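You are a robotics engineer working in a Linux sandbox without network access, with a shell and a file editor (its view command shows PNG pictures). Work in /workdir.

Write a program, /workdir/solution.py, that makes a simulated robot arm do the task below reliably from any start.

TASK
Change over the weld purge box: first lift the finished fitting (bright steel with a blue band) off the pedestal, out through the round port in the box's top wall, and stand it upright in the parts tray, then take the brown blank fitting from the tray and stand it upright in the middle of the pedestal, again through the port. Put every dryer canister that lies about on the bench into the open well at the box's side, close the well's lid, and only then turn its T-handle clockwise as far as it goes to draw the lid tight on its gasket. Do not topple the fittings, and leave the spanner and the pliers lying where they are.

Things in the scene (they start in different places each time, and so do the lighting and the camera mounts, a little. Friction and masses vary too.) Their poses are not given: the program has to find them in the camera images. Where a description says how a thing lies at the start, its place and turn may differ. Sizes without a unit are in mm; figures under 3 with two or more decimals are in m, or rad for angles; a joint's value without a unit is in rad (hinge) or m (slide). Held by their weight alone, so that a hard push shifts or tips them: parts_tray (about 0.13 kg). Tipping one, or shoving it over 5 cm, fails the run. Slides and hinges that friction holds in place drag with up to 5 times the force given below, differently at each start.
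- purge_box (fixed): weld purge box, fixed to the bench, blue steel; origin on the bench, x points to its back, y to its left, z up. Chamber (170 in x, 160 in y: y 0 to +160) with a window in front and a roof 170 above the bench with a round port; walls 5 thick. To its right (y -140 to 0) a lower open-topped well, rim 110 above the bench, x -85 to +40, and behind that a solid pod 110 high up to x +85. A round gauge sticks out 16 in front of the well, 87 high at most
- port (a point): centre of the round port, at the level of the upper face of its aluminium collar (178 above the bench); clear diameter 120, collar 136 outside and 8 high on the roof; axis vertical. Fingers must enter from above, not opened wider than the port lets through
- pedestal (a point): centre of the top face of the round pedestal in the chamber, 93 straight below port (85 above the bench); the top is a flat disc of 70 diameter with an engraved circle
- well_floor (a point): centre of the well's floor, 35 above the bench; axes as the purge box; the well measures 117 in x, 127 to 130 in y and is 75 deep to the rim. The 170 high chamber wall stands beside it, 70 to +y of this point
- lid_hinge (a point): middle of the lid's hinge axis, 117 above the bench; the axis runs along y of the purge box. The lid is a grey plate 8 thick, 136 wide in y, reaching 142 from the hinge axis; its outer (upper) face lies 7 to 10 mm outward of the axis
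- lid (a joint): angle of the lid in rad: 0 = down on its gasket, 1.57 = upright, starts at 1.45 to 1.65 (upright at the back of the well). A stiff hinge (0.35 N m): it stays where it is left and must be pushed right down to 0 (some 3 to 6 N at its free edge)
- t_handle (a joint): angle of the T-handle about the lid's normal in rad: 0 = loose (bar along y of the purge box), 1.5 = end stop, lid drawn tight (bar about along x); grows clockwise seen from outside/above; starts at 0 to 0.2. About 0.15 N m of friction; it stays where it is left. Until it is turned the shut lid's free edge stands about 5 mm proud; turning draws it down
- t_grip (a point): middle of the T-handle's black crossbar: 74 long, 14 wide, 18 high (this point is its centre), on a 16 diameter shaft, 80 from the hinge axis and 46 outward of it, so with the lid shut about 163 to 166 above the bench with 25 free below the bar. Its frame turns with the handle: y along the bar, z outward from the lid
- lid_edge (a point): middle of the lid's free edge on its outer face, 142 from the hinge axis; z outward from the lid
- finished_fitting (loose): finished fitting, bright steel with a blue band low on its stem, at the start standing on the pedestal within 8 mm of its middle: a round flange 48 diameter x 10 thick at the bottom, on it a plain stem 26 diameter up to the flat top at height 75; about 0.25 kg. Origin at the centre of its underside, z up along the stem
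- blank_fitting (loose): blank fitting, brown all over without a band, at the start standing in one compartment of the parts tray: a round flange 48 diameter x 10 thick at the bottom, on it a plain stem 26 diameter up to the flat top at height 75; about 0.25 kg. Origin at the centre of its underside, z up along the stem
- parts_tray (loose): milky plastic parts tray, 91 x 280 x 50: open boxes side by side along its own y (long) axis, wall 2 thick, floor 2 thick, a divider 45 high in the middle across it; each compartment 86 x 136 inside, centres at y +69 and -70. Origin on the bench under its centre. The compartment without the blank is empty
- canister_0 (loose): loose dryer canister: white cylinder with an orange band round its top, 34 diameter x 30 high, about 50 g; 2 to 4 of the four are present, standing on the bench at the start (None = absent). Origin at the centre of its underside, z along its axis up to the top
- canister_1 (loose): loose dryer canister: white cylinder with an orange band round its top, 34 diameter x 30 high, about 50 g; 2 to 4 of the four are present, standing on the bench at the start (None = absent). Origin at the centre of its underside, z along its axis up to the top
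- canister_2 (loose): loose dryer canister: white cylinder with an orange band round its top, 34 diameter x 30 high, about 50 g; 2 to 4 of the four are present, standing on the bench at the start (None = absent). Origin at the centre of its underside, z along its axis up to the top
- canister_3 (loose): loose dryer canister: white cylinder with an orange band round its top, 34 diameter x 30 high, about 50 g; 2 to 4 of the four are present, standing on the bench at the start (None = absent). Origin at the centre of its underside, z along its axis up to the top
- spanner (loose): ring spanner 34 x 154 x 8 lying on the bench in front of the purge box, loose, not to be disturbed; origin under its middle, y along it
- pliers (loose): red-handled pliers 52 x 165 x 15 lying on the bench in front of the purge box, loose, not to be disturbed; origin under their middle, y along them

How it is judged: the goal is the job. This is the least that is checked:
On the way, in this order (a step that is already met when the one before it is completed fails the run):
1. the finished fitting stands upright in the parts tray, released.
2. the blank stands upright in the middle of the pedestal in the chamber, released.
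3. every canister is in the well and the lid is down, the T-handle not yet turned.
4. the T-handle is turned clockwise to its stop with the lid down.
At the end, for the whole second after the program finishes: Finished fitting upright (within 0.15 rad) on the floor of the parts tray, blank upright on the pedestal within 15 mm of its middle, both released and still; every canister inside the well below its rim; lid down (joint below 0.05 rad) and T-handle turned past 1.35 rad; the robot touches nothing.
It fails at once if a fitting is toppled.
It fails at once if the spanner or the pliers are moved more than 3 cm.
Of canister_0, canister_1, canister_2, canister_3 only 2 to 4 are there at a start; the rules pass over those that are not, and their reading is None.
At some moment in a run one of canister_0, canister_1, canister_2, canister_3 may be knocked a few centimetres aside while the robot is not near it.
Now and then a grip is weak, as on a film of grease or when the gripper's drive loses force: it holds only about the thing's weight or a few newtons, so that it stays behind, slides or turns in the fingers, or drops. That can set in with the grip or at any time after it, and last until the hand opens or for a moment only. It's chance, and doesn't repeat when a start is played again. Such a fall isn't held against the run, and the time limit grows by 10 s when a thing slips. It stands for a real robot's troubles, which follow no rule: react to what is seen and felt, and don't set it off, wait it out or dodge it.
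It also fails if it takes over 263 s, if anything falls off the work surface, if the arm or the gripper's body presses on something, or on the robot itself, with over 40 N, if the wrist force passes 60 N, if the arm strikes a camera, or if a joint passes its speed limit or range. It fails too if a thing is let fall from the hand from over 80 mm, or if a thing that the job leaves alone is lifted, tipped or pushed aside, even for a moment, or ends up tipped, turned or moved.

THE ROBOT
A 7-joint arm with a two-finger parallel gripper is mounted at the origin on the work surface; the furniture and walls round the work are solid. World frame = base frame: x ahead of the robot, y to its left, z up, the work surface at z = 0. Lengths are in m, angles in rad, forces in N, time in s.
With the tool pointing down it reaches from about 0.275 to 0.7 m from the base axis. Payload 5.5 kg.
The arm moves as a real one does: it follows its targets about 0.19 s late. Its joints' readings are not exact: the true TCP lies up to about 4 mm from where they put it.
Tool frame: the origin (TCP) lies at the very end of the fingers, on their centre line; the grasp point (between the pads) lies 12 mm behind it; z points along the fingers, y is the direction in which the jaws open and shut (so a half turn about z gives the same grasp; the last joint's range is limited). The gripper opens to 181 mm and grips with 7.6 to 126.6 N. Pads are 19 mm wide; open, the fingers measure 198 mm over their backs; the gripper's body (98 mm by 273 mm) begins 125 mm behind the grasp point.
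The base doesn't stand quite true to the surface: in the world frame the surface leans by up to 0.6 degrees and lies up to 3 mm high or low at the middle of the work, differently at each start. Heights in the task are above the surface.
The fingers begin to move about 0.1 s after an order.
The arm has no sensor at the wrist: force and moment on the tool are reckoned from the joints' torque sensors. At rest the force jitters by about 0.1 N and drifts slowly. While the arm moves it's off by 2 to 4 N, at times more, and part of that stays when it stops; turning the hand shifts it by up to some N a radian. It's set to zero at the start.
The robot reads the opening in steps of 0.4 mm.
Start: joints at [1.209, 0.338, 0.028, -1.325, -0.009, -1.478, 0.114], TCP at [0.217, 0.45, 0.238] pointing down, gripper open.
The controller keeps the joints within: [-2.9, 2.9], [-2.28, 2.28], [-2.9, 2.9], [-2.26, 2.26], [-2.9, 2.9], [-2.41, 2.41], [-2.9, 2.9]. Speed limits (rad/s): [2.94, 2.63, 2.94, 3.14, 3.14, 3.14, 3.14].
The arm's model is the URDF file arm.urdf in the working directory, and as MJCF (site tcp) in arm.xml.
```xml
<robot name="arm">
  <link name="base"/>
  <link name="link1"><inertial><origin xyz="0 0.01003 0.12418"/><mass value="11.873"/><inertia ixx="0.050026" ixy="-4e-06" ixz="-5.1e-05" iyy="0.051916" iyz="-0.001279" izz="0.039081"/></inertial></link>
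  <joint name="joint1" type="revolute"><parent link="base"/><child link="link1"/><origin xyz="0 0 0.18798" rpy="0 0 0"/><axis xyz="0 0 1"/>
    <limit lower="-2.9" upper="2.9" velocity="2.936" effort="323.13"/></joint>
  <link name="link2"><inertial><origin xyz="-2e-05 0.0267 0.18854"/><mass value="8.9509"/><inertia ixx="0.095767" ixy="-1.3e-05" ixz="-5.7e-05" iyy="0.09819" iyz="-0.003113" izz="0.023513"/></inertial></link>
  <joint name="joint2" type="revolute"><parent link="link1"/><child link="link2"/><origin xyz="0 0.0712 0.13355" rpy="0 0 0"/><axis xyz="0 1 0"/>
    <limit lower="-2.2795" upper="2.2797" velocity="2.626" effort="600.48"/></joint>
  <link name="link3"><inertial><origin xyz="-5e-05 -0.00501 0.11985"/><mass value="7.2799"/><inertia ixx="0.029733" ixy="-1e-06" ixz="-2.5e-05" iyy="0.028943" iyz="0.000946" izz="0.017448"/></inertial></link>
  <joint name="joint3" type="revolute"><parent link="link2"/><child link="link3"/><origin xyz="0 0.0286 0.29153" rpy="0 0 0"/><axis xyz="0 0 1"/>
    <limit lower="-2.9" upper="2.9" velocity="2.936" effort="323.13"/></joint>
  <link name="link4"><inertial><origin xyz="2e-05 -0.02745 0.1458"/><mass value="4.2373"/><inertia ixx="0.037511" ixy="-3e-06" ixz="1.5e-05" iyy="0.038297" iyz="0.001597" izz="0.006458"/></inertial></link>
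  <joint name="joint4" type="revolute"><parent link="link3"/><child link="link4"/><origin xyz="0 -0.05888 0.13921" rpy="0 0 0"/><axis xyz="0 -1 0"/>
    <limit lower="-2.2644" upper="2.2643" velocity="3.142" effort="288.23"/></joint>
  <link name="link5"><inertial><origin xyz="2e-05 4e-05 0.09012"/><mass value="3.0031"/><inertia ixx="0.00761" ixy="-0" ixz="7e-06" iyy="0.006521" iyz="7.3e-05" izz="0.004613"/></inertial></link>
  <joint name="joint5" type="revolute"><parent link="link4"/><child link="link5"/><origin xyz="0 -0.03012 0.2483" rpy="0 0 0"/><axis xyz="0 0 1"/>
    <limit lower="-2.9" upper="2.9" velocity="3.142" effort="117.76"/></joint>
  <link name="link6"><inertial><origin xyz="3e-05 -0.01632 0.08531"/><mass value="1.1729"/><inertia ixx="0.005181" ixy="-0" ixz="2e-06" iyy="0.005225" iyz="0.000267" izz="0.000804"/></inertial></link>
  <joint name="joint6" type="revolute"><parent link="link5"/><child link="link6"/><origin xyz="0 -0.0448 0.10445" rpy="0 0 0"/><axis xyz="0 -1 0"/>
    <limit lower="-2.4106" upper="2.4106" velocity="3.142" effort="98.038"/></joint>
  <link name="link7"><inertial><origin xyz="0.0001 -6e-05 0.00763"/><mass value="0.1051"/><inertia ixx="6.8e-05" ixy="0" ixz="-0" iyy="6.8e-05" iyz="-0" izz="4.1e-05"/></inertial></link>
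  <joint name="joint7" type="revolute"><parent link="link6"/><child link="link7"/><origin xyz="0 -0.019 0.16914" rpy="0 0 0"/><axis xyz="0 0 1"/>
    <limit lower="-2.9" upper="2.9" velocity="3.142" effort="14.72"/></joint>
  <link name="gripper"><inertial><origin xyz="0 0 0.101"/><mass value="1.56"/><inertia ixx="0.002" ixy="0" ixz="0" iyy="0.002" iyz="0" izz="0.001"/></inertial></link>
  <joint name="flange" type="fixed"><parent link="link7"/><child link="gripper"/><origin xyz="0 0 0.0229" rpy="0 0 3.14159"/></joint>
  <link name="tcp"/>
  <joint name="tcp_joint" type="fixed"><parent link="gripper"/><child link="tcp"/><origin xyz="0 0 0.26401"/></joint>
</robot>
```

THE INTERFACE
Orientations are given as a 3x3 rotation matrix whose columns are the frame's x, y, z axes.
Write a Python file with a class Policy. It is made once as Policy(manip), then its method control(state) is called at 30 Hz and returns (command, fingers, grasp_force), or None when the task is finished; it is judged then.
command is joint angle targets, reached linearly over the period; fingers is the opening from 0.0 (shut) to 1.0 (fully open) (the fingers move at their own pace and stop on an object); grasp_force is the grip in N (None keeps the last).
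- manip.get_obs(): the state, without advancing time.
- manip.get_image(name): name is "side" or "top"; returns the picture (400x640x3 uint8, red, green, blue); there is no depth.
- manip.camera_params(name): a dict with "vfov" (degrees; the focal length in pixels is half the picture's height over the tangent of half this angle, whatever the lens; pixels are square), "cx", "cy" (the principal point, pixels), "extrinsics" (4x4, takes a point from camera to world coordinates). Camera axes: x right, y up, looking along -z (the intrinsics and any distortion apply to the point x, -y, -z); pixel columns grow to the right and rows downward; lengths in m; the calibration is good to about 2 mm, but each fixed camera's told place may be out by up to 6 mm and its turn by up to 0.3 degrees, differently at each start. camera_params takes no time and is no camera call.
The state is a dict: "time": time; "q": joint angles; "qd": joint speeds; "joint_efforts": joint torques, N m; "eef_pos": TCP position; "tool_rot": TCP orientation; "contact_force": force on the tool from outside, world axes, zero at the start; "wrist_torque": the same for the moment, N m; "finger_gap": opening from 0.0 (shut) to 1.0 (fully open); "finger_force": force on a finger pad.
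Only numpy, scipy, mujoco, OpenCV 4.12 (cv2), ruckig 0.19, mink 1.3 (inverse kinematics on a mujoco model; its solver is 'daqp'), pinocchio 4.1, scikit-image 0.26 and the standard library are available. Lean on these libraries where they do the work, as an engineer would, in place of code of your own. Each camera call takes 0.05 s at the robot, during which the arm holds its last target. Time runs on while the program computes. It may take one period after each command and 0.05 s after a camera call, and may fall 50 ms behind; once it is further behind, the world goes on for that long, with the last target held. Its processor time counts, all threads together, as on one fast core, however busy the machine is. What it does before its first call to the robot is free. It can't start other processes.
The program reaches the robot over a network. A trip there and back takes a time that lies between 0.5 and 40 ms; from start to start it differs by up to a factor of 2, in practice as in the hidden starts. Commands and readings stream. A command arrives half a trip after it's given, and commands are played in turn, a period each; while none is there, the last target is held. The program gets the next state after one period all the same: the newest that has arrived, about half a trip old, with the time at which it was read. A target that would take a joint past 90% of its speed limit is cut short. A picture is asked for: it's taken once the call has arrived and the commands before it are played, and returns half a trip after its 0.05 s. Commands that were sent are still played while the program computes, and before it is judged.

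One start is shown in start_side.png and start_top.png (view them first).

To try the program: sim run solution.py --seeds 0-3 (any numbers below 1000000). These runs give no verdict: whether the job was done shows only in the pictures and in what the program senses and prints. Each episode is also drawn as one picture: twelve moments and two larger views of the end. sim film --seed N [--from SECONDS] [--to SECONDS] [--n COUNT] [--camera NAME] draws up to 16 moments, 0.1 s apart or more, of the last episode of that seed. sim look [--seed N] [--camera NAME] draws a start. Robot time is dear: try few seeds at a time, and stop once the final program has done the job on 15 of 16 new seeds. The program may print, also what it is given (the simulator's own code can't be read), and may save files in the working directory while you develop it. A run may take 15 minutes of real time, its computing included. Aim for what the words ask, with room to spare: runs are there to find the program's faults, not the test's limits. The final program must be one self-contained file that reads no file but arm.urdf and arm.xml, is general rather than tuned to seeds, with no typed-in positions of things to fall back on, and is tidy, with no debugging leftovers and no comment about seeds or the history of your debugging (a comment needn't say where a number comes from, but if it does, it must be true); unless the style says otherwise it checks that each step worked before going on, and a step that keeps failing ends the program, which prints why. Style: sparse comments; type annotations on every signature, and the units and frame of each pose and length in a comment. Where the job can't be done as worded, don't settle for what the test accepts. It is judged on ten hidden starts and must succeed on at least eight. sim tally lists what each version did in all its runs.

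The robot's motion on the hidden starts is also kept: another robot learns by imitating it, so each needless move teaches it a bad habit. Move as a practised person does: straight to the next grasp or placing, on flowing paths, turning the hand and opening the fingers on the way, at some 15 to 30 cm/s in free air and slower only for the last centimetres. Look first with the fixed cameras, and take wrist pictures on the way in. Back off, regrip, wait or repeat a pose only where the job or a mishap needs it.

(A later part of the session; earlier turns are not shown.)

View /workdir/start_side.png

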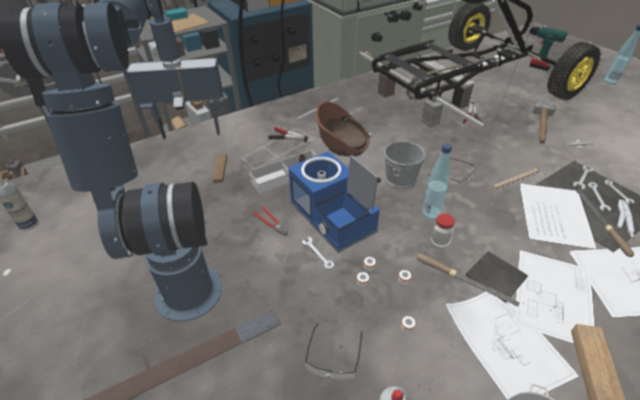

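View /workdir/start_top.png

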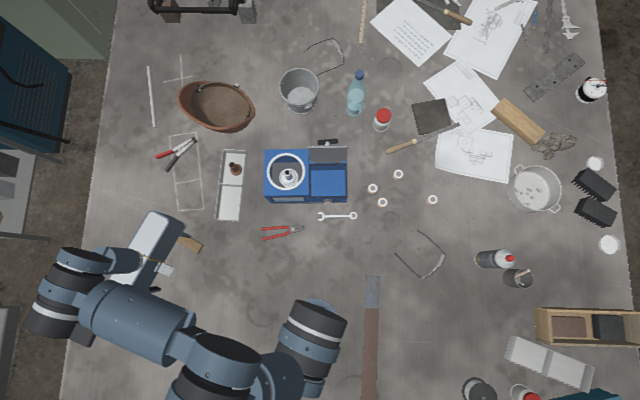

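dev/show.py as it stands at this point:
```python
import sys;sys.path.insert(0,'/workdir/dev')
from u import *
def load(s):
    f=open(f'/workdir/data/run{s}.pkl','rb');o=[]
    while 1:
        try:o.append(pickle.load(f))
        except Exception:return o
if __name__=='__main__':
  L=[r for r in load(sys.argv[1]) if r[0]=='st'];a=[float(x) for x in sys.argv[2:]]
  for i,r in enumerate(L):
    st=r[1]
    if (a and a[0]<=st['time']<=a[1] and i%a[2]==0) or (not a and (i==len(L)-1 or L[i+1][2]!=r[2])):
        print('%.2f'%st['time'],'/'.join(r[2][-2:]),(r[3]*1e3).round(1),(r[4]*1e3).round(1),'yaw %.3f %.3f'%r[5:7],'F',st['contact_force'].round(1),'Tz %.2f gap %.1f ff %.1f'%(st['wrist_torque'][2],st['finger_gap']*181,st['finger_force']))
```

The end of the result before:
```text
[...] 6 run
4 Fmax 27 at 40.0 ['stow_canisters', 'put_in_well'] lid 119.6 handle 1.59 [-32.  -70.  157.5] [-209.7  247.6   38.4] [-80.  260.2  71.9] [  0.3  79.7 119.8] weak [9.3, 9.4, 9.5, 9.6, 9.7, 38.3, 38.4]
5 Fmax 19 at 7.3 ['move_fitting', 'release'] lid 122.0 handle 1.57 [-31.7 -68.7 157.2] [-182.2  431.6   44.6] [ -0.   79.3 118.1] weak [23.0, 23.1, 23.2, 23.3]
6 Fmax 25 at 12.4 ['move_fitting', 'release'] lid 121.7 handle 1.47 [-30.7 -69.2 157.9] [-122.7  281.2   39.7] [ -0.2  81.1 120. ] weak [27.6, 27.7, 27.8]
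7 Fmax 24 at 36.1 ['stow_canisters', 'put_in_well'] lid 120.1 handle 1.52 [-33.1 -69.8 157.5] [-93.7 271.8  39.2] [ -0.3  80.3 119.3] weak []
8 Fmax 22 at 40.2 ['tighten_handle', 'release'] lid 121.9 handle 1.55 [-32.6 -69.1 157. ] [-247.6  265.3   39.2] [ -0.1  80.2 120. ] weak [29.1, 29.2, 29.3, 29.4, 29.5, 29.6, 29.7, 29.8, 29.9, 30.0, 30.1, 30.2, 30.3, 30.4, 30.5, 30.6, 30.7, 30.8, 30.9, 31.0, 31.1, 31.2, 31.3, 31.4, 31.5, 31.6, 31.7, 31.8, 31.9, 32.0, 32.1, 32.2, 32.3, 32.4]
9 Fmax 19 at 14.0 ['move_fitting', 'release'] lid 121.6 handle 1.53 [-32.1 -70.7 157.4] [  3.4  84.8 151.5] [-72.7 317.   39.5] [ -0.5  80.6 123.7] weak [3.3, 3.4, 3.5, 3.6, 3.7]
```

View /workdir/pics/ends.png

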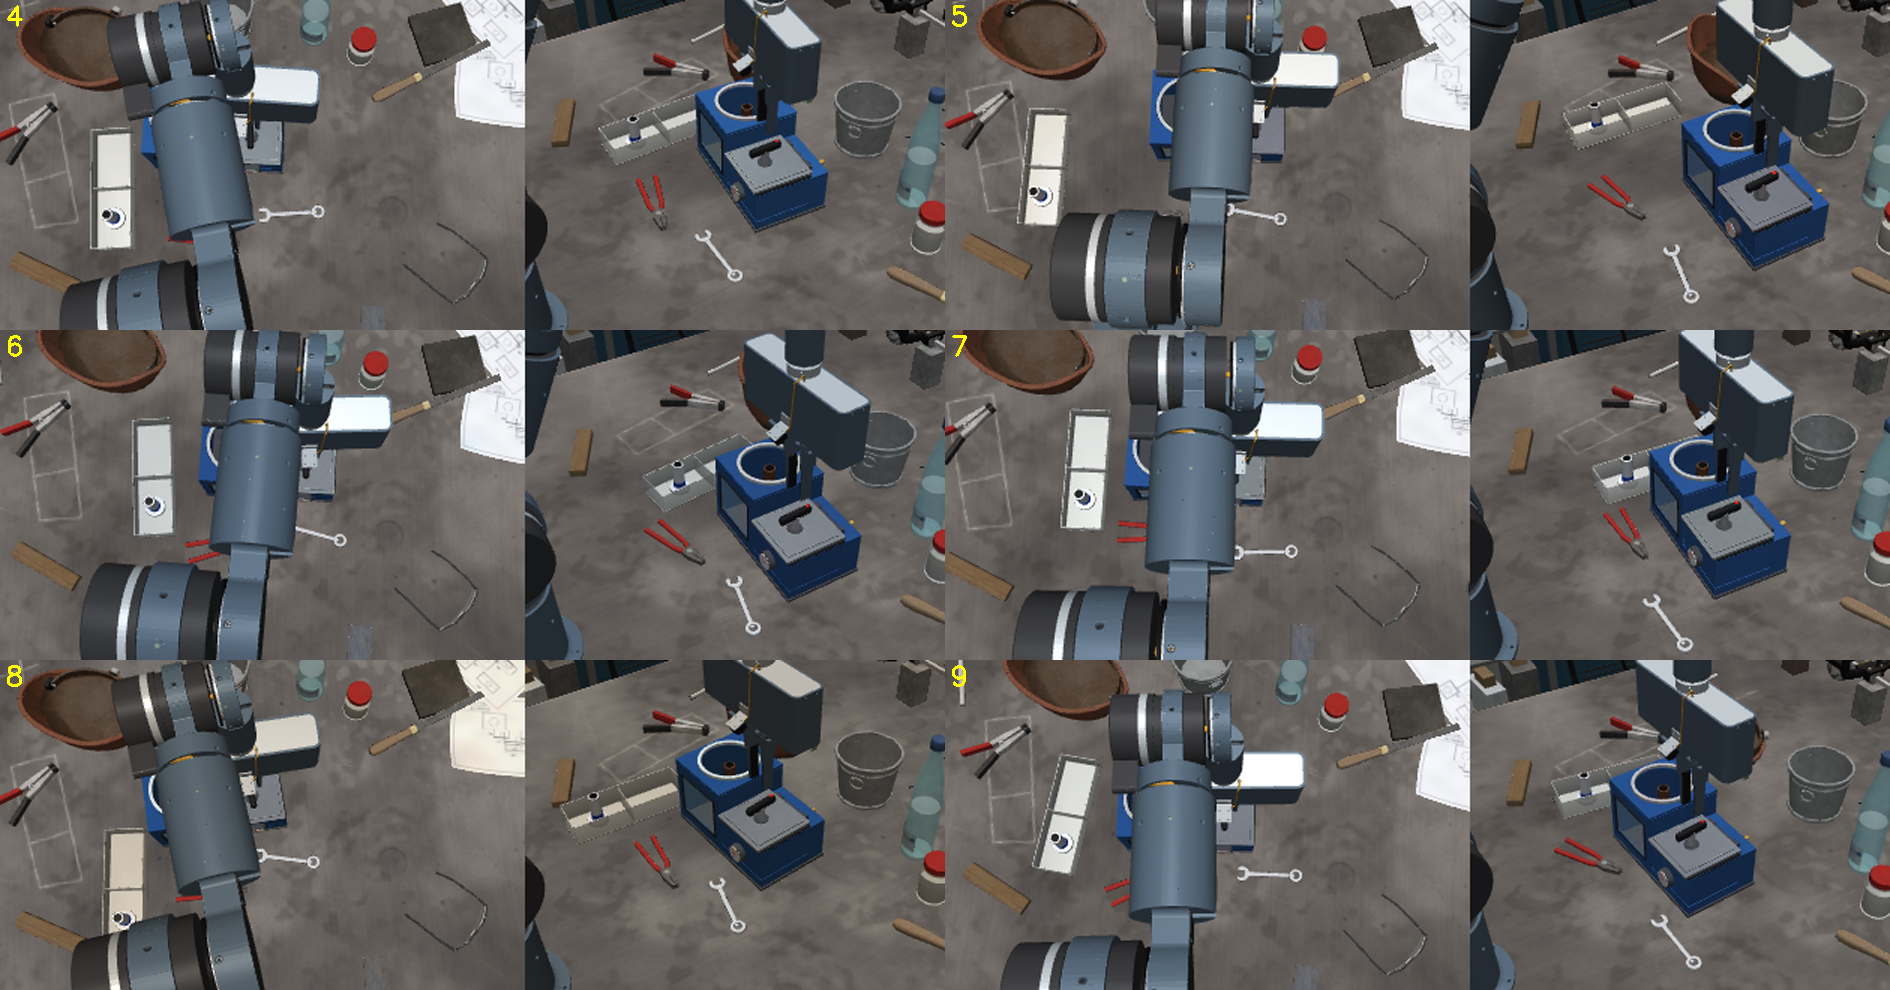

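```bash
cd /workdir; python3 dev/show.py 6 | tail -6; python3 dev/show.py 6 46 47.9 3; echo; python3 dev/show.py 5 | head -11;echo; python3 dev/show.py 4 38.1 38.6 1;python3 dev/show.py 4 39.8 40.4 1; echo; python3 dev/show.py 7 | grep -e well -e rest; python3 dev/show.py 7 35.9 36.5 1; echo; python3 dev/show.py 8 28.9 32.7 6; echo; python3 dev/show.py 5 22.9 26 3;python3 dev/show.py 9 3.2 5.6 3
```

```text
45.56 turn_handle/grip [-30.6 -69.  159.9] [-30. -70. 159.] yaw 1.474 1.471 F [-2.2  0.2  0.6] Tz -0.26 gap 34.1 ff 0.0
45.85 grip/fingers_at_rest [-30.4 -69.4 158.8] [-29.9 -70.3 159.1] yaw 1.472 1.471 F [-6.2  0.9  4.6] Tz -0.23 gap 13.7 ff 86.7
47.45 tighten_handle/turn_handle [-30.7 -69.2 157.9] [-30.3 -69.6 158. ] yaw 0.104 0.020 F [ 1.3 -4.1 -4.8] Tz 1.00 gap 13.7 ff 86.5
47.65 tighten_handle/release [-30.7 -69.  157.6] [-30.3 -69.6 158. ] yaw 0.059 0.070 F [ 2.6 -5.6  1.2] Tz 0.84 gap 17.1 ff 0.0
48.42 tighten_handle/move [-28.6 -69.1 216.8] [-30.6 -69.8 218. ] yaw 0.069 0.070 F [ 2.3 -2.6  0.9] Tz 0.61 gap 34.1 ff 0.0
48.45  [-29.  -69.1 217.3] [-30.6 -69.8 218. ] yaw 0.069 0.070 F [ 2.3 -2.4  0.7] Tz 0.60 gap 34.1 ff 0.0
46.05 tighten_handle/turn_handle [-30.4 -69.2 158.8] [-30.4 -69.5 158.9] yaw 1.464 1.369 F [-5.9  2.5  5.1] Tz -0.05 gap 13.7 ff 86.6
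46.15 tighten_handle/turn_handle [-30.4 -68.8 158.8] [-30.4 -69.5 158.9] yaw 1.437 1.255 F [-7.   1.9  4.9] Tz -0.10 gap 13.7 ff 86.6
46.25 tighten_handle/turn_handle [-30.4 -69.  158.9] [-30.4 -69.5 158.9] yaw 1.376 1.133 F [-3.   2.4  1.6] Tz 0.07 gap 13.7 ff 86.6
46.35 tighten_handle/turn_handle [-30.4 -69.  158.9] [-30.4 -69.5 158.9] yaw 1.283 1.010 F [-2.   1.4  0. ] Tz -0.05 gap 13.7 ff 86.5
46.45 tighten_handle/turn_handle [-30.4 -69.  158.9] [-30.4 -69.5 158.9] yaw 1.173 0.888 F [ 0.6  0.7 -2.6] Tz 0.08 gap 13.7 ff 86.5
46.55 tighten_handle/turn_handle [-30.4 -68.9 158.8] [-30.4 -69.5 158.9] yaw 1.055 0.766 F [-0.4  0.6 -3.2] Tz 0.13 gap 13.7 ff 86.5
46.65 tighten_handle/turn_handle [-30.4 -68.9 158.8] [-30.4 -69.5 158.8] yaw 0.934 0.644 F [ 1.2 -0.3 -6.2] Tz 0.07 gap 13.7 ff 86.5
46.75 tighten_handle/turn_handle [-30.3 -68.9 158.9] [-30.4 -69.5 158.7] yaw 0.813 0.522 F [ 0.7 -0.6 -7. ] Tz 0.27 gap 13.7 ff 86.5
46.85 tighten_handle/turn_handle [-30.4 -69.  158.6] [-30.4 -69.5 158.6] yaw 0.691 0.399 F [ 0.6 -0.7 -5.8] Tz 0.20 gap 13.7 ff 86.5
46.95 tighten_handle/turn_handle [-30.4 -69.  158.4] [-30.4 -69.5 158.5] yaw 0.568 0.277 F [ 0.7 -1.9 -5.5] Tz 0.55 gap 13.7 ff 86.5
47.05 tighten_handle/turn_handle [-30.5 -69.1 158.4] [-30.4 -69.5 158.4] yaw 0.446 0.172 F [ 1.5 -2.5 -6.9] Tz 0.65 gap 13.7 ff 86.5
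47.15 tighten_handle/turn_handle [-30.4 -69.1 158.3] [-30.4 -69.5 158.3] yaw 0.326 0.112 F [-0.  -3.  -7.9] Tz 0.77 gap 13.7 ff 86.5
47.25 tighten_handle/turn_handle [-30.6 -69.2 158.1] [-30.4 -69.5 158.1] yaw 0.225 0.081 F [ 1.2 -3.3 -6.2] Tz 0.82 gap 13.7 ff 86.5
47.35 tighten_handle/turn_handle [-30.7 -69.2 157.9] [-30.3 -69.6 158. ] yaw 0.153 0.051 F [ 1.5 -3.1 -5.5] Tz 0.87 gap 13.7 ff 86.5
47.45 tighten_handle/turn_handle [-30.7 -69.2 157.9] [-30.3 -69.6 158. ] yaw 0.104 0.020 F [ 1.3 -4.1 -4.8] Tz 1.00 gap 13.7 ff 86.5
47.55 tighten_handle/release [-31.  -68.9 157.7] [-30.3 -69.6 158. ] yaw 0.068 0.070 F [-1.9  0.9 -4. ] Tz 1.61 gap 13.7 ff 87.8
47.65 tighten_handle/release [-30.7 -69.  157.6] [-30.3 -69.6 158. ] yaw 0.059 0.070 F [ 2.6 -5.6  1.2] Tz 0.84 gap 17.1 ff 0.0
47.75 tighten_handle/move [-30.5 -68.9 157.6] [-30.4 -69.6 162.5] yaw 0.060 0.070 F [ 2.4 -5.   0.8] Tz 0.85 gap 31.1 ff 0.0
47.85 tighten_handle/move [-30.5 -68.9 157.6] [-30.4 -69.7 176. ] yaw 0.065 0.070 F [ 2.6 -4.6  0.7] Tz 0.86 gap 33.8 ff 0.0

3.21 move_fitting/move [ -4.9  77.4 123.1] [ -3.8  78.2 121. ] yaw 1.556 1.557 F [-0.4 -1.6 -0.7] Tz 0.24 gap 48.2 ff 0.0
3.27 move_fitting/grip [ -4.7  77.4 121.4] [ -3.8  78.2 121. ] yaw 1.556 1.557 F [-1.1 -1.6 -0.4] Tz 0.18 gap 48.2 ff 0.0
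3.59 grip/fingers_at_rest [ -3.9  76.5 121.1] [ -4.   77.2 121.4] yaw 1.554 1.556 F [-1.  -1.5  1.7] Tz 0.16 gap 25.4 ff 25.0
7.16 carry_fitting/move [-182.2  431.6   44.6] [-180.8  430.9   38. ] yaw 1.560 1.556 F [-0.8 -2.4 -3.7] Tz 0.32 gap 25.8 ff 10.0
7.36 move_fitting/release [-181.5  431.9   41.5] [-182.1  431.6   43.1] yaw 1.558 1.556 F [-0.9 -2.  -0.2] Tz 0.22 gap 29.2 ff 0.0
9.16 move_fitting/move [-60.9 425.8  37.4] [-60.1 427.7  38. ] yaw 1.555 1.556 F [-0.1 -0.2  0.6] Tz 0.04 gap 48.2 ff 0.0
9.22 move_fitting/grip [-60.4 426.1  37.4] [-60.1 427.7  38. ] yaw 1.555 1.556 F [ 0.2 -0.3  0.8] Tz 0.07 gap 48.2 ff 0.0
9.54 grip/fingers_at_rest [-59.7 426.7  37.6] [-59.8 427.8  38.2] yaw 1.555 1.557 F [ 0.1 -1.   1.4] Tz 0.16 gap 25.4 ff 25.0
13.31 carry_fitting/move [ -0.   79.3 118.1] [  0.   80.  113.5] yaw 1.556 1.557 F [ 0.3 -2.  -2.5] Tz 0.38 gap 25.8 ff 10.0
13.51 move_fitting/release [  0.2  79.9 116.5] [ -0.1  79.4 117.5] yaw 1.557 1.557 F [ 0.1 -1.9 -0.8] Tz 0.34 gap 29.2 ff 0.0
16.94 pick_canister/move [-138.5 -230.2   12.4] [-136.4 -230.4   13. ] yaw -0.001 0.000 F [ 2.4 -1.7  1.5] Tz -0.29 gap 53.9 ff 0.0

38.11 put_in_well/move [ -93.5 -396.7  129.4] [ -78.6 -332.2  137.4] yaw -0.002 -0.000 F [ 0.6  3.9 -0.7] Tz -0.10 gap 33.0 ff 12.0
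38.14 put_in_well/move [ -90.7 -387.2  131. ] [ -75.7 -322.8  139. ] yaw -0.002 -0.000 F [ 0.5  4.5 -0.2] Tz -0.13 gap 33.0 ff 12.0
38.17 put_in_well/move [ -87.9 -377.7  132.7] [ -72.9 -313.3  140.6] yaw -0.001 -0.000 F [ 1.3  3.8 -1.4] Tz -0.08 gap 33.0 ff 12.0
38.21 put_in_well/move [ -85.1 -368.1  134.4] [ -70.1 -303.9  142.3] yaw -0.001 -0.000 F [ 0.5  3.8 -0.4] Tz -0.11 gap 33.0 ff 12.0
38.24 put_in_well/move [ -82.3 -358.7  136.1] [ -67.2 -294.4  143.9] yaw -0.001 -0.000 F [ 0.9  4.1 -0.5] Tz -0.10 gap 33.0 ff 12.0
38.27 put_in_well/move [ -79.3 -349.3  137.8] [ -64.4 -285.   145.5] yaw -0.001 -0.000 F [ 0.5  5.2 -0.7] Tz -0.14 gap 33.0 ff 12.0
38.31 put_in_well/move [ -76.2 -339.9  139.7] [ -61.6 -275.5  147.2] yaw -0.001 -0.000 F [1.  3.8 0.3] Tz -0.12 gap 33.0 ff 12.0
38.34 put_in_well/move [ -73.3 -330.4  141.3] [ -58.7 -266.1  148.8] yaw -0.001 -0.000 F [ 1.7  4.6 -0.3] Tz -0.12 gap 33.0 ff 8.9
38.38 put_in_well/move [ -70.8 -320.8  142.7] [ -55.9 -256.6  150.5] yaw -0.001 -0.000 F [ 1.9  4.9 -0.4] Tz -0.12 gap 33.0 ff 4.0
38.41 put_in_well/move [ -68.6 -311.2  143.8] [ -53.1 -247.2  152.1] yaw -0.001 -0.000 F [ 2.2  4.  -0.8] Tz -0.07 gap 33.4 ff 3.3
38.44 put_in_well/move [ -66.9 -301.5  144.7] [ -50.2 -237.7  153.7] yaw -0.001 -0.000 F [ 1.3  4.8 -0. ] Tz -0.11 gap 33.0 ff 12.0
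38.48 put_in_well/move [ -65.1 -291.8  145.5] [ -47.4 -228.3  155.3] yaw -0.001 -0.000 F [ 0.1  5.8 -2.3] Tz -0.15 gap 33.0 ff 12.0
38.51 put_in_well/move [ -62.8 -282.3  146.6] [ -44.5 -218.8  156.7] yaw -0.002 -0.000 F [ 0.5  5.4 -1.5] Tz -0.13 gap 33.0 ff 12.0
38.54 put_in_well/move [ -60.2 -272.8  148. ] [ -41.7 -209.3  157.9] yaw -0.002 -0.000 F [ 0.8  4.7 -1.8] Tz -0.12 gap 33.0 ff 12.0
38.58 put_in_well/move [ -57.3 -263.4  149.7] [ -38.8 -199.7  159. ] yaw -0.001 -0.000 F [ 1.3  5.2 -0.9] Tz -0.13 gap 33.0 ff 12.0
39.81 put_in_well/move [ -8.6 -97.9  65. ] [ -8. -97.  50.] yaw -0.002 0.000 F [ 0.5  5.3 -0.9] Tz -0.16 gap 33.0 ff 12.0
39.84 put_in_well/move [ -8.8 -97.8  61.7] [ -8. -97.  50.] yaw -0.002 0.000 F [ 1.1  5.5 -0.9] Tz -0.15 gap 33.0 ff 12.0
39.88 put_in_well/move [ -9.  -97.7  58.6] [ -8. -97.  50.] yaw -0.001 0.000 F [ 0.6  5.5 -1.4] Tz -0.17 gap 33.0 ff 12.0
39.91 put_in_well/move [ -9.3 -97.7  55.9] [ -8. -97.  50.] yaw -0.001 0.000 F [ 0.5  5.5 -1.2] Tz -0.18 gap 33.0 ff 12.0
39.94 put_in_well/move [ -9.6 -97.6  53.5] [ -8. -97.  50.] yaw -0.001 0.000 F [ 0.1  6.1 -1.6] Tz -0.20 gap 33.0 ff 12.0
39.98 stow_canisters/put_in_well [ -9.6 -97.6  52. ] [ -9.6 -97.6  52. ] yaw -0.001 0.000 F [-3.4  8.1 25.4] Tz -0.14 gap 33.0 ff 12.0
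40.01 close_lid/move [ -9.7 -97.6  49.8] [ -9.6 -97.7  53.3] yaw 0.000 0.000 F [-5.4  6.8 22.9] Tz -0.16 gap 33.0 ff 12.0
40.18 close_lid/move [-10.4 -97.8  49.5] [ -9.6 -97.7  54.7] yaw 0.000 0.000 F [0.6 6.2 0.2] Tz -0.19 gap 37.9 ff 0.0
40.22 close_lid/move [-10.8 -97.9  49.6] [ -9.6 -97.7  56.6] yaw 0.000 0.000 F [ 0.4  5.6 -0.3] Tz -0.17 gap 38.3 ff 0.0
40.25 close_lid/move [-10.8 -97.9  50. ] [ -9.7 -97.7  60. ] yaw -0.000 0.000 F [ 0.   5.5 -0.7] Tz -0.18 gap 38.7 ff 0.0
40.28 close_lid/move [-10.3 -97.8  50.9] [ -9.7 -97.7  64.6] yaw 0.000 0.000 F [ 0.9  4.8 -0.2] Tz -0.13 gap 38.7 ff 0.0
40.32 close_lid/move [ -9.9 -97.7  51.9] [ -9.7 -97.8  70. ] yaw -0.000 0.000 F [ 1.1  4.7 -0.3] Tz -0.13 gap 39.1 ff 0.0
40.35 close_lid/move [ -9.5 -97.6  53.1] [ -9.7 -97.8  76.5] yaw -0.000 0.000 F [ 2.2  4.9 -0.2] Tz -0.14 gap 39.1 ff 0.0
40.38 close_lid/move [-10.3 -97.9  54.5] [ -9.7 -97.9  84. ] yaw -0.000 0.000 F [ 0.6  4.9 -1.8] Tz -0.15 gap 39.1 ff 0.0

3.38 grip/fingers_at_rest [ -0.9  82.  121.6] [ -0.7  82.8 121.9] yaw 1.578 1.580 F [-0.9  1.3  2.6] Tz -0.02 gap 25.4 ff 25.0
8.89 grip/fingers_at_rest [ 48.8 269.   37.2] [ 49.1 269.7  37.9] yaw 1.580 1.582 F [-0.4 -0.2 -0. ] Tz 0.02 gap 25.4 ff 25.0
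16.00 grip/fingers_at_rest [  28.6 -287.1   11.9] [  29.6 -286.5   12.5] yaw -0.001 -0.000 F [-1.6 -3.1  1.9] Tz -0.15 gap 33.0 ff 12.0
18.60 put_in_well/move [-52.6 -45.7  54.6] [-51. -45.  53.] yaw -0.000 0.000 F [-1.3 -4.6 -1.1] Tz -0.23 gap 33.0 ff 12.0
18.63 stow_canisters/put_in_well [-52.6 -45.6  53.6] [-51. -45.  53.] yaw -0.000 0.000 F [-1.4 -3.8 -0.8] Tz -0.17 gap 33.0 ff 12.0
21.54 grip/fingers_at_rest [ -39.2 -291.5   13.2] [ -38.9 -291.8   13.4] yaw -0.000 -0.000 F [-1.7 -3.8  2.9] Tz -0.20 gap 33.0 ff 12.0
23.77 put_in_well/move [-52.6 -97.4  52.2] [-51. -97.  50.] yaw 0.000 0.000 F [ 0.6 -3.1 -0.8] Tz -0.24 gap 33.0 ff 12.0
23.81 stow_canisters/put_in_well [-52.6 -97.3  51. ] [-51. -97.  50.] yaw 0.000 0.000 F [ 0.4 -3.1 -1.1] Tz -0.22 gap 33.0 ff 12.0
26.82 grip/fingers_at_rest [  27.9 -376.2   12.4] [  27.7 -376.3   12.5] yaw 0.001 0.000 F [-0.7 -3.4  3.9] Tz -0.21 gap 33.0 ff 12.0
29.48 put_in_well/move [ -9.5 -44.7  54.5] [ -8. -45.  53.] yaw -0.000 0.000 F [-0.  -2.9 -1.6] Tz -0.19 gap 33.0 ff 12.0
29.52 stow_canisters/put_in_well [ -9.5 -44.7  53.5] [ -8. -45.  53.] yaw 0.000 0.000 F [-0.2 -2.7 -1. ] Tz -0.16 gap 33.0 ff 12.0
33.10 grip/fingers_at_rest [-130.6 -494.1   12. ] [-130.5 -494.4   12.6] yaw 0.002 0.000 F [-0.4 -3.5 -0.2] Tz -0.21 gap 33.0 ff 12.0
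36.07 put_in_well/move [-10.1 -97.4  50.6] [ -8. -97.  50.] yaw -0.001 0.000 F [-1.3 -3.2 -0.8] Tz -0.16 gap 33.0 ff 12.0
36.10 stow_canisters/put_in_well [ -9.9 -97.4  50. ] [ -9.9 -97.4  50. ] yaw -0.001 0.000 F [-5.6 -0.2 23.6] Tz -0.10 gap 33.0 ff 12.1
41.91 grip/fingers_at_rest [-31.2 -70.6 158.9] [-29.8 -70.  159.2] yaw 1.470 1.471 F [-12.1   2.3   9.6] Tz 0.04 gap 13.7 ff 88.8
35.90 put_in_well/move [ -8.9 -97.8  62. ] [ -8. -97.  50.] yaw -0.003 0.000 F [-0.6 -4.   0.3] Tz -0.24 gap 33.0 ff 12.0
35.93 put_in_well/move [ -9.2 -97.7  58.8] [ -8. -97.  50.] yaw -0.002 0.000 F [-1.  -3.2 -1.2] Tz -0.18 gap 33.0 ff 12.0
35.97 put_in_well/move [ -9.6 -97.6  55.9] [ -8. -97.  50.] yaw -0.002 0.000 F [-0.9 -2.9 -1.8] Tz -0.16 gap 33.0 ff 12.0
36.00 put_in_well/move [ -9.9 -97.5  53.6] [ -8. -97.  50.] yaw -0.002 0.000 F [-0.8 -2.9 -1.6] Tz -0.16 gap 33.0 ff 12.0
36.03 put_in_well/move [-10.1 -97.4  51.8] [ -8. -97.  50.] yaw -0.001 0.000 F [-1.5 -3.4 -1.2] Tz -0.17 gap 33.0 ff 12.0
36.07 put_in_well/move [-10.1 -97.4  50.6] [ -8. -97.  50.] yaw -0.001 0.000 F [-1.3 -3.2 -0.8] Tz -0.16 gap 33.0 ff 12.0
36.10 stow_canisters/put_in_well [ -9.9 -97.4  50. ] [ -9.9 -97.4  50. ] yaw -0.001 0.000 F [-5.6 -0.2 23.6] Tz -0.10 gap 33.0 ff 12.1
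36.13 close_lid/move [ -9.2 -97.5  49.3] [ -9.9 -97.4  51.4] yaw -0.001 0.000 F [-4.9 -2.6 14.6] Tz -0.18 gap 33.0 ff 12.0
36.30 close_lid/move [ -9.7 -97.5  48.9] [ -9.9 -97.4  52.8] yaw -0.001 0.000 F [-0.4 -3.2  0.7] Tz -0.20 gap 37.6 ff 0.0
36.33 close_lid/move [-10.3 -97.5  48.7] [ -9.9 -97.4  54.6] yaw -0.001 0.000 F [-0.9 -3.2  0. ] Tz -0.18 gap 38.3 ff 0.0
36.37 close_lid/move [-10.5 -97.5  49. ] [ -9.9 -97.4  58.1] yaw -0.001 0.000 F [-1.4 -3.2 -0.5] Tz -0.19 gap 38.7 ff 0.0
36.40 close_lid/move [-10.  -97.5  49.7] [ -9.9 -97.4  62.6] yaw -0.001 0.000 F [-1.1 -3.  -0.1] Tz -0.15 gap 38.7 ff 0.0
36.43 close_lid/move [ -9.6 -97.5  50.6] [ -9.9 -97.4  68.1] yaw -0.001 0.000 F [-0.9 -3.2  0.2] Tz -0.17 gap 39.1 ff 0.0
36.47 close_lid/move [ -9.2 -97.5  51.7] [ -9.9 -97.4  74.6] yaw -0.001 0.000 F [ 0.3 -3.6  0.9] Tz -0.17 gap 39.1 ff 0.0
36.50 close_lid/move [-10.  -97.5  53. ] [ -9.9 -97.4  82.1] yaw -0.001 0.000 F [-1.  -3.2 -0.6] Tz -0.17 gap 39.1 ff 0.0

29.05 put_in_well/move [-160.6 -569.7   13. ] [-160.2 -569.7   21.4] yaw -0.001 -0.000 F [-3.   6.7 -0.5] Tz -0.34 gap 33.0 ff 9.7
29.25 put_in_well/move [-162.1 -567.5   17.5] [-160.3 -569.8   62. ] yaw -0.000 -0.000 F [-4.   6.6 -4.1] Tz -0.29 gap 33.0 ff 8.0
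29.45 put_in_well/move [-158.8 -569.9   56.4] [-154.  -548.   104.5] yaw 0.001 -0.000 F [-3.7  5.2 -1.7] Tz -0.32 gap 33.0 ff 8.0
29.65 put_in_well/move [-152.1 -553.6   98.1] [-138.2 -493.5  117.5] yaw -0.002 -0.000 F [-2.5  3.2  0. ] Tz -0.29 gap 33.0 ff 8.0
29.85 put_in_well/move [-139.2 -505.3  118.3] [-121.6 -436.4  125.9] yaw 0.001 -0.000 F [-4.4  5.9 -0.6] Tz -0.23 gap 33.0 ff 8.0
30.05 put_in_well/move [-123.  -448.6  128. ] [-105.1 -379.4  134.2] yaw 0.003 -0.000 F [-3.1  5.3 -0.3] Tz -0.25 gap 33.0 ff 8.0
30.25 put_in_well/move [-106.4 -391.3  136.4] [ -88.5 -322.4  142.6] yaw 0.003 -0.000 F [-2.   7.1 -1.6] Tz -0.44 gap 33.0 ff 8.0
30.45 put_in_well/move [ -89.9 -334.3  144.7] [ -72.  -265.4  151. ] yaw 0.003 -0.000 F [-2.4  6.5 -1.3] Tz -0.37 gap 33.0 ff 8.0
30.65 put_in_well/move [ -73.  -277.5  153. ] [ -55.4 -208.3  158.6] yaw 0.003 -0.000 F [-2.2  6.3 -2. ] Tz -0.36 gap 33.0 ff 8.0
30.85 put_in_well/move [ -53.9 -221.2  161.1] [ -38.7 -150.8  161.9] yaw 0.003 -0.000 F [-2.1  5.9 -1.2] Tz -0.34 gap 33.0 ff 8.0
31.05 put_in_well/move [ -39.2 -163.3  163.1] [-22.1 -93.2 161.8] yaw 0.002 -0.000 F [-2.8  5.9 -1.5] Tz -0.31 gap 33.0 ff 8.0
31.25 put_in_well/move [ -23.9 -105.9  164.1] [-10.  -51.6 150.1] yaw 0.002 -0.000 F [-2.5  6.1 -0.1] Tz -0.31 gap 33.0 ff 8.0
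31.45 put_in_well/move [-10.7 -60.9 154.6] [ -8.2 -45.3 113.3] yaw 0.005 0.000 F [-1.8  7.8  0.1] Tz -0.35 gap 33.0 ff 8.0
31.65 put_in_well/move [ -7.7 -47.4 121.5] [ -8.1 -45.2  86.6] yaw 0.004 0.000 F [-2.6  7.4 -1.1] Tz -0.40 gap 33.0 ff 8.0
31.85 put_in_well/move [ -8.1 -46.8  92.7] [ -8.  -45.1  68.6] yaw -0.003 0.000 F [-3.2  5.5 -1.6] Tz -0.25 gap 33.0 ff 8.0
32.05 put_in_well/move [ -9.  -46.1  71.5] [ -8.  -45.   53.6] yaw -0.002 0.000 F [-2.8  6.6 -0.3] Tz -0.36 gap 33.0 ff 8.0
32.25 put_in_well/move [-10.3 -45.1  54.8] [ -8. -45.  53.] yaw -0.000 0.000 F [-2.7  6.7 -1.4] Tz -0.38 gap 33.0 ff 8.0
32.60 close_lid/move [ -8.6 -44.9  52.4] [ -8.  -45.   57.6] yaw 0.000 0.000 F [-3.6  5.7 -0.7] Tz -0.26 gap 38.3 ff 0.0

22.96 put_in_well/move [   4.4 -207.3   13.2] [   4.1 -208.2   15.9] yaw 0.350 0.349 F [ 1.4 -0.2  3.9] Tz -0.15 gap 33.0 ff 12.0
23.06 put_in_well/move [   4.4 -207.3   13.1] [   4.1 -208.2   25.5] yaw 0.350 0.349 F [ 2.  -0.7  0.6] Tz -0.16 gap 33.4 ff 2.8
23.16 put_in_well/move [   3.4 -206.9   13.5] [   4.1 -208.2   45. ] yaw 0.350 0.349 F [ 2.3 -1.3 -1.6] Tz -0.14 gap 33.4 ff 2.0
23.26 put_in_well/move [   2.2 -206.2   21.6] [   4.1 -208.1   69.9] yaw 0.351 0.349 F [ 1.8 -0.5 -1.5] Tz -0.22 gap 33.0 ff 2.0
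23.36 put_in_well/move [   4.9 -206.7   40.7] [   4.2 -208.1   80.3] yaw 0.353 0.349 F [ 2.9 -1.1  0.4] Tz -0.21 gap 11.0 ff 0.0
23.46 put_in_well/move [   6.9 -207.4   63.1] [   4.2 -208.1   90.8] yaw 0.353 0.349 F [ 2.1 -0.4  1.5] Tz -0.19 gap 1.9 ff 0.0
23.56 put_in_well/move [   7.8 -207.7   78.8] [   4.2 -208.1  104.8] yaw 0.353 0.349 F [ 2.8 -1.1 -0.3] Tz -0.21 gap 16.7 ff 0.0
23.66 put_in_well/move [   6.2 -207.4   89.8] [   4.2 -208.1  110. ] yaw 0.352 0.349 F [ 2.  -1.5 -0.5] Tz -0.07 gap 37.6 ff 0.0
23.76 put_in_well/move [   6.6 -208.   101.5] [   4.2 -208.1  110.2] yaw 0.351 0.349 F [ 2.9 -2.1  0.8] Tz -0.13 gap 51.6 ff 0.0
23.86 put_in_well/move [   7.1 -208.6  109.4] [   4.2 -208.1  110.2] yaw 0.350 0.349 F [ 2.7 -2.6  0.6] Tz -0.02 gap 53.9 ff 0.0
23.96 put_in_well/move [   6.1 -208.4  111.4] [   4.2 -208.1  110.2] yaw 0.350 0.349 F [ 2.5 -2.2 -0.1] Tz -0.06 gap 53.9 ff 0.0
24.20 pick_canister/move [   4.8 -208.5  111.6] [   4.  -208.   114.7] yaw 0.349 0.349 F [ 2.3 -2.5 -0. ] Tz -0.01 gap 53.9 ff 0.0
24.30 pick_canister/move [   4.4 -208.6  111.8] [   3.6 -207.8  128. ] yaw 0.348 0.349 F [ 2.5 -2.3 -0.4] Tz -0.01 gap 53.9 ff 0.0
24.40 pick_canister/move [   3.3 -208.1  114.4] [   3.2 -207.5  138.7] yaw 0.348 0.349 F [ 2.  -1.1 -1.9] Tz -0.11 gap 53.9 ff 0.0
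24.50 pick_canister/move [   3.1 -208.3  123.8] [   2.8 -207.4  139.6] yaw 0.348 0.349 F [ 1.7 -1.1 -0.6] Tz -0.10 gap 53.9 ff 0.0
24.60 pick_canister/move [   4.4 -208.7  135. ] [   2.6 -207.3  130.2] yaw 0.348 0.349 F [ 2.3 -1.7  0.9] Tz -0.07 gap 53.9 ff 0.0
24.70 pick_canister/move [   4.3 -208.7  138.1] [   2.6 -207.3  111.8] yaw 0.348 0.349 F [ 2.7 -1.7 -0.1] Tz -0.12 gap 53.9 ff 0.0
24.80 pick_canister/move [   3.6 -208.8  122.6] [   2.5 -207.3   87. ] yaw 0.346 0.349 F [ 3.6 -1.4  1.9] Tz -0.27 gap 53.9 ff 0.0
24.98 pick_canister/move [   0.3 -208.3  104.8] [   2.5 -207.3   62.8] yaw 0.345 0.349 F [ 2.  -1.1 -0.1] Tz -0.18 gap 53.9 ff 0.0
25.07 pick_canister/move [   1.2 -208.9   89.7] [   2.5 -207.3   45.8] yaw 0.345 0.349 F [ 4.2 -1.6  0.5] Tz -0.32 gap 53.9 ff 0.0
25.18 pick_canister/move [   1.1 -209.4   70.9] [   2.5 -207.3   36.2] yaw 0.346 0.349 F [ 3.4 -1.1 -0. ] Tz -0.28 gap 53.9 ff 0.0
25.27 pick_canister/move [  -0.2 -209.5   53. ] [   2.5 -207.3   27.2] yaw 0.347 0.349 F [ 2.1 -1.7 -0.6] Tz -0.08 gap 53.9 ff 0.0
25.38 pick_canister/move [  -0.4 -209.6   40. ] [   2.5 -207.4   18.2] yaw 0.348 0.349 F [ 2.7 -0.6 -0.3] Tz -0.34 gap 53.9 ff 0.0
25.48 pick_canister/move [  -0.1 -208.8   29.3] [   2.5 -207.4   13.2] yaw 0.348 0.349 F [ 2.3 -0.4  0.5] Tz -0.24 gap 53.9 ff 0.0
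25.57 pick_canister/move [  -0.3 -208.1   19.7] [   2.5 -207.4   13. ] yaw 0.348 0.349 F [ 2.5 -0.9  0.5] Tz -0.19 gap 53.9 ff 0.0
25.68 pick_canister/move [  -0.8 -207.7   13.2] [   2.5 -207.4   13. ] yaw 0.348 0.349 F [ 2.8 -0.8  0.2] Tz -0.25 gap 53.9 ff 0.0
25.77 pick_canister/move [  -0.1 -207.7   11.5] [   2.5 -207.4   13. ] yaw 0.348 0.349 F [ 2.2 -1.   0.7] Tz -0.15 gap 53.9 ff 0.0
25.88 pick_canister/move [   0.8 -207.8   11.6] [   2.5 -207.4   13. ] yaw 0.348 0.349 F [ 2.1 -1.   0.9] Tz -0.15 gap 53.9 ff 0.0
25.98 pick_canister/move [   1.  -207.8   11.6] [   2.5 -207.4   13. ] yaw 0.348 0.349 F [ 2.3 -1.   0.8] Tz -0.18 gap 53.9 ff 0.0
3.27 carry_fitting/move [  2.5  84.1 120.3] [  2.7  84.4 125.1] yaw 1.399 1.399 F [-0.4  1.6 -0.3] Tz -0.11 gap 25.4 ff 18.7
3.37 carry_fitting/move [  2.5  84.2 120.3] [  2.7  84.3 135.8] yaw 1.399 1.399 F [-0.   1.6 -1.2] Tz -0.12 gap 25.8 ff 7.9
3.47 carry_fitting/move [  0.8  83.9 122.1] [  2.6  84.2 154.8] yaw 1.399 1.399 F [-0.1  1.4 -4.9] Tz -0.09 gap 25.8 ff 7.7
3.57 carry_fitting/move [  1.8  84.4 133.3] [  2.6  84.  179.7] yaw 1.399 1.399 F [ 0.   1.4 -3.5] Tz -0.07 gap 25.8 ff 7.8
3.67 carry_fitting/move [  3.4  84.8 151.5] [  2.5  83.8 204.7] yaw 1.399 1.399 F [-0.4  0.8 -2.8] Tz -0.07 gap 25.4 ff 7.7
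3.77 move_fitting/release [  4.   84.7 173.8] [  2.5  83.8 204.7] yaw 1.399 1.399 F [ 0.  -0.4 -2.1] Tz 0.02 gap 4.6 ff 0.0
3.87 move_fitting/release [  5.8  85.2 194.2] [  2.5  83.8 204.7] yaw 1.399 1.399 F [0.5 0.1 1. ] Tz 0.00 gap 4.9 ff 0.0
3.97 move_fitting/release [  5.3  85.  202.7] [  2.5  83.8 204.7] yaw 1.399 1.399 F [0.3 0.9 0.2] Tz -0.04 gap 23.1 ff 0.0
4.07 move_fitting/move [  3.4  84.3 204.3] [  2.5  83.8 200.2] yaw 1.399 1.399 F [ 0.5  2.6 -1.1] Tz -0.15 gap 42.9 ff 0.0
4.17 move_fitting/move [  2.9  84.2 204.5] [  2.6  83.9 186.7] yaw 1.399 1.399 F [ 0.7  2.5 -2.1] Tz -0.14 gap 47.4 ff 0.0
4.27 move_fitting/move [  3.7  84.4 202.7] [  2.6  83.9 168.7] yaw 1.399 1.399 F [1.  2.2 0.8] Tz -0.09 gap 47.8 ff 0.0
4.37 move_fitting/move [  3.4  84.5 190.5] [  2.6  84.  152.9] yaw 1.399 1.399 F [-0.4  1.8  0.1] Tz -0.15 gap 48.2 ff 0.0
4.47 move_fitting/move [  1.7  84.  173.6] [  2.7  84.1 143.5] yaw 1.399 1.399 F [-1.   0.9 -1.3] Tz -0.12 gap 48.2 ff 0.0
4.57 move_fitting/move [  0.9  83.9 158.4] [  2.7  84.1 134.5] yaw 1.399 1.399 F [ 0.   0.6 -0.2] Tz -0.04 gap 48.2 ff 0.0
4.67 move_fitting/move [  0.9  84.  146.9] [  2.7  84.2 125.5] yaw 1.399 1.399 F [-0.4 -0.1 -0.8] Tz -0.02 gap 48.2 ff 0.0
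4.77 move_fitting/move [  1.1  84.1 136.9] [  2.7  84.2 121. ] yaw 1.399 1.399 F [ 0.5 -0.3 -0.1] Tz 0.04 gap 48.2 ff 0.0
4.87 move_fitting/move [  0.7  84.  127.6] [  2.7  84.2 121. ] yaw 1.399 1.399 F [ 0.5  1.  -0.9] Tz -0.05 gap 48.2 ff 0.0
4.97 move_fitting/move [  0.2  83.9 121.7] [  2.7  84.2 121. ] yaw 1.400 1.399 F [-0.3  0.9 -0.5] Tz -0.08 gap 48.2 ff 0.0
5.07 move_fitting/grip [  0.9  84.2 120.2] [  2.7  84.2 121. ] yaw 1.400 1.399 F [-0.8  1.  -0.6] Tz -0.13 gap 48.2 ff 0.0
5.32 grip/fingers_at_rest [  2.3  83.9 120.1] [  3.   84.3 120.9] yaw 1.399 1.399 F [-0.8  1.1 -0.3] Tz -0.13 gap 29.6 ff 0.0
5.42 grip/fingers_at_rest [  2.4  84.  120.1] [  3.   84.3 120.9] yaw 1.400 1.399 F [-0.9  1.2  1.8] Tz -0.12 gap 25.4 ff 25.0
5.52 carry_fitting/move [  2.4  84.  120.1] [  3.   84.2 125.4] yaw 1.399 1.399 F [-0.9  1.1  1.9] Tz -0.11 gap 25.4 ff 25.0
```

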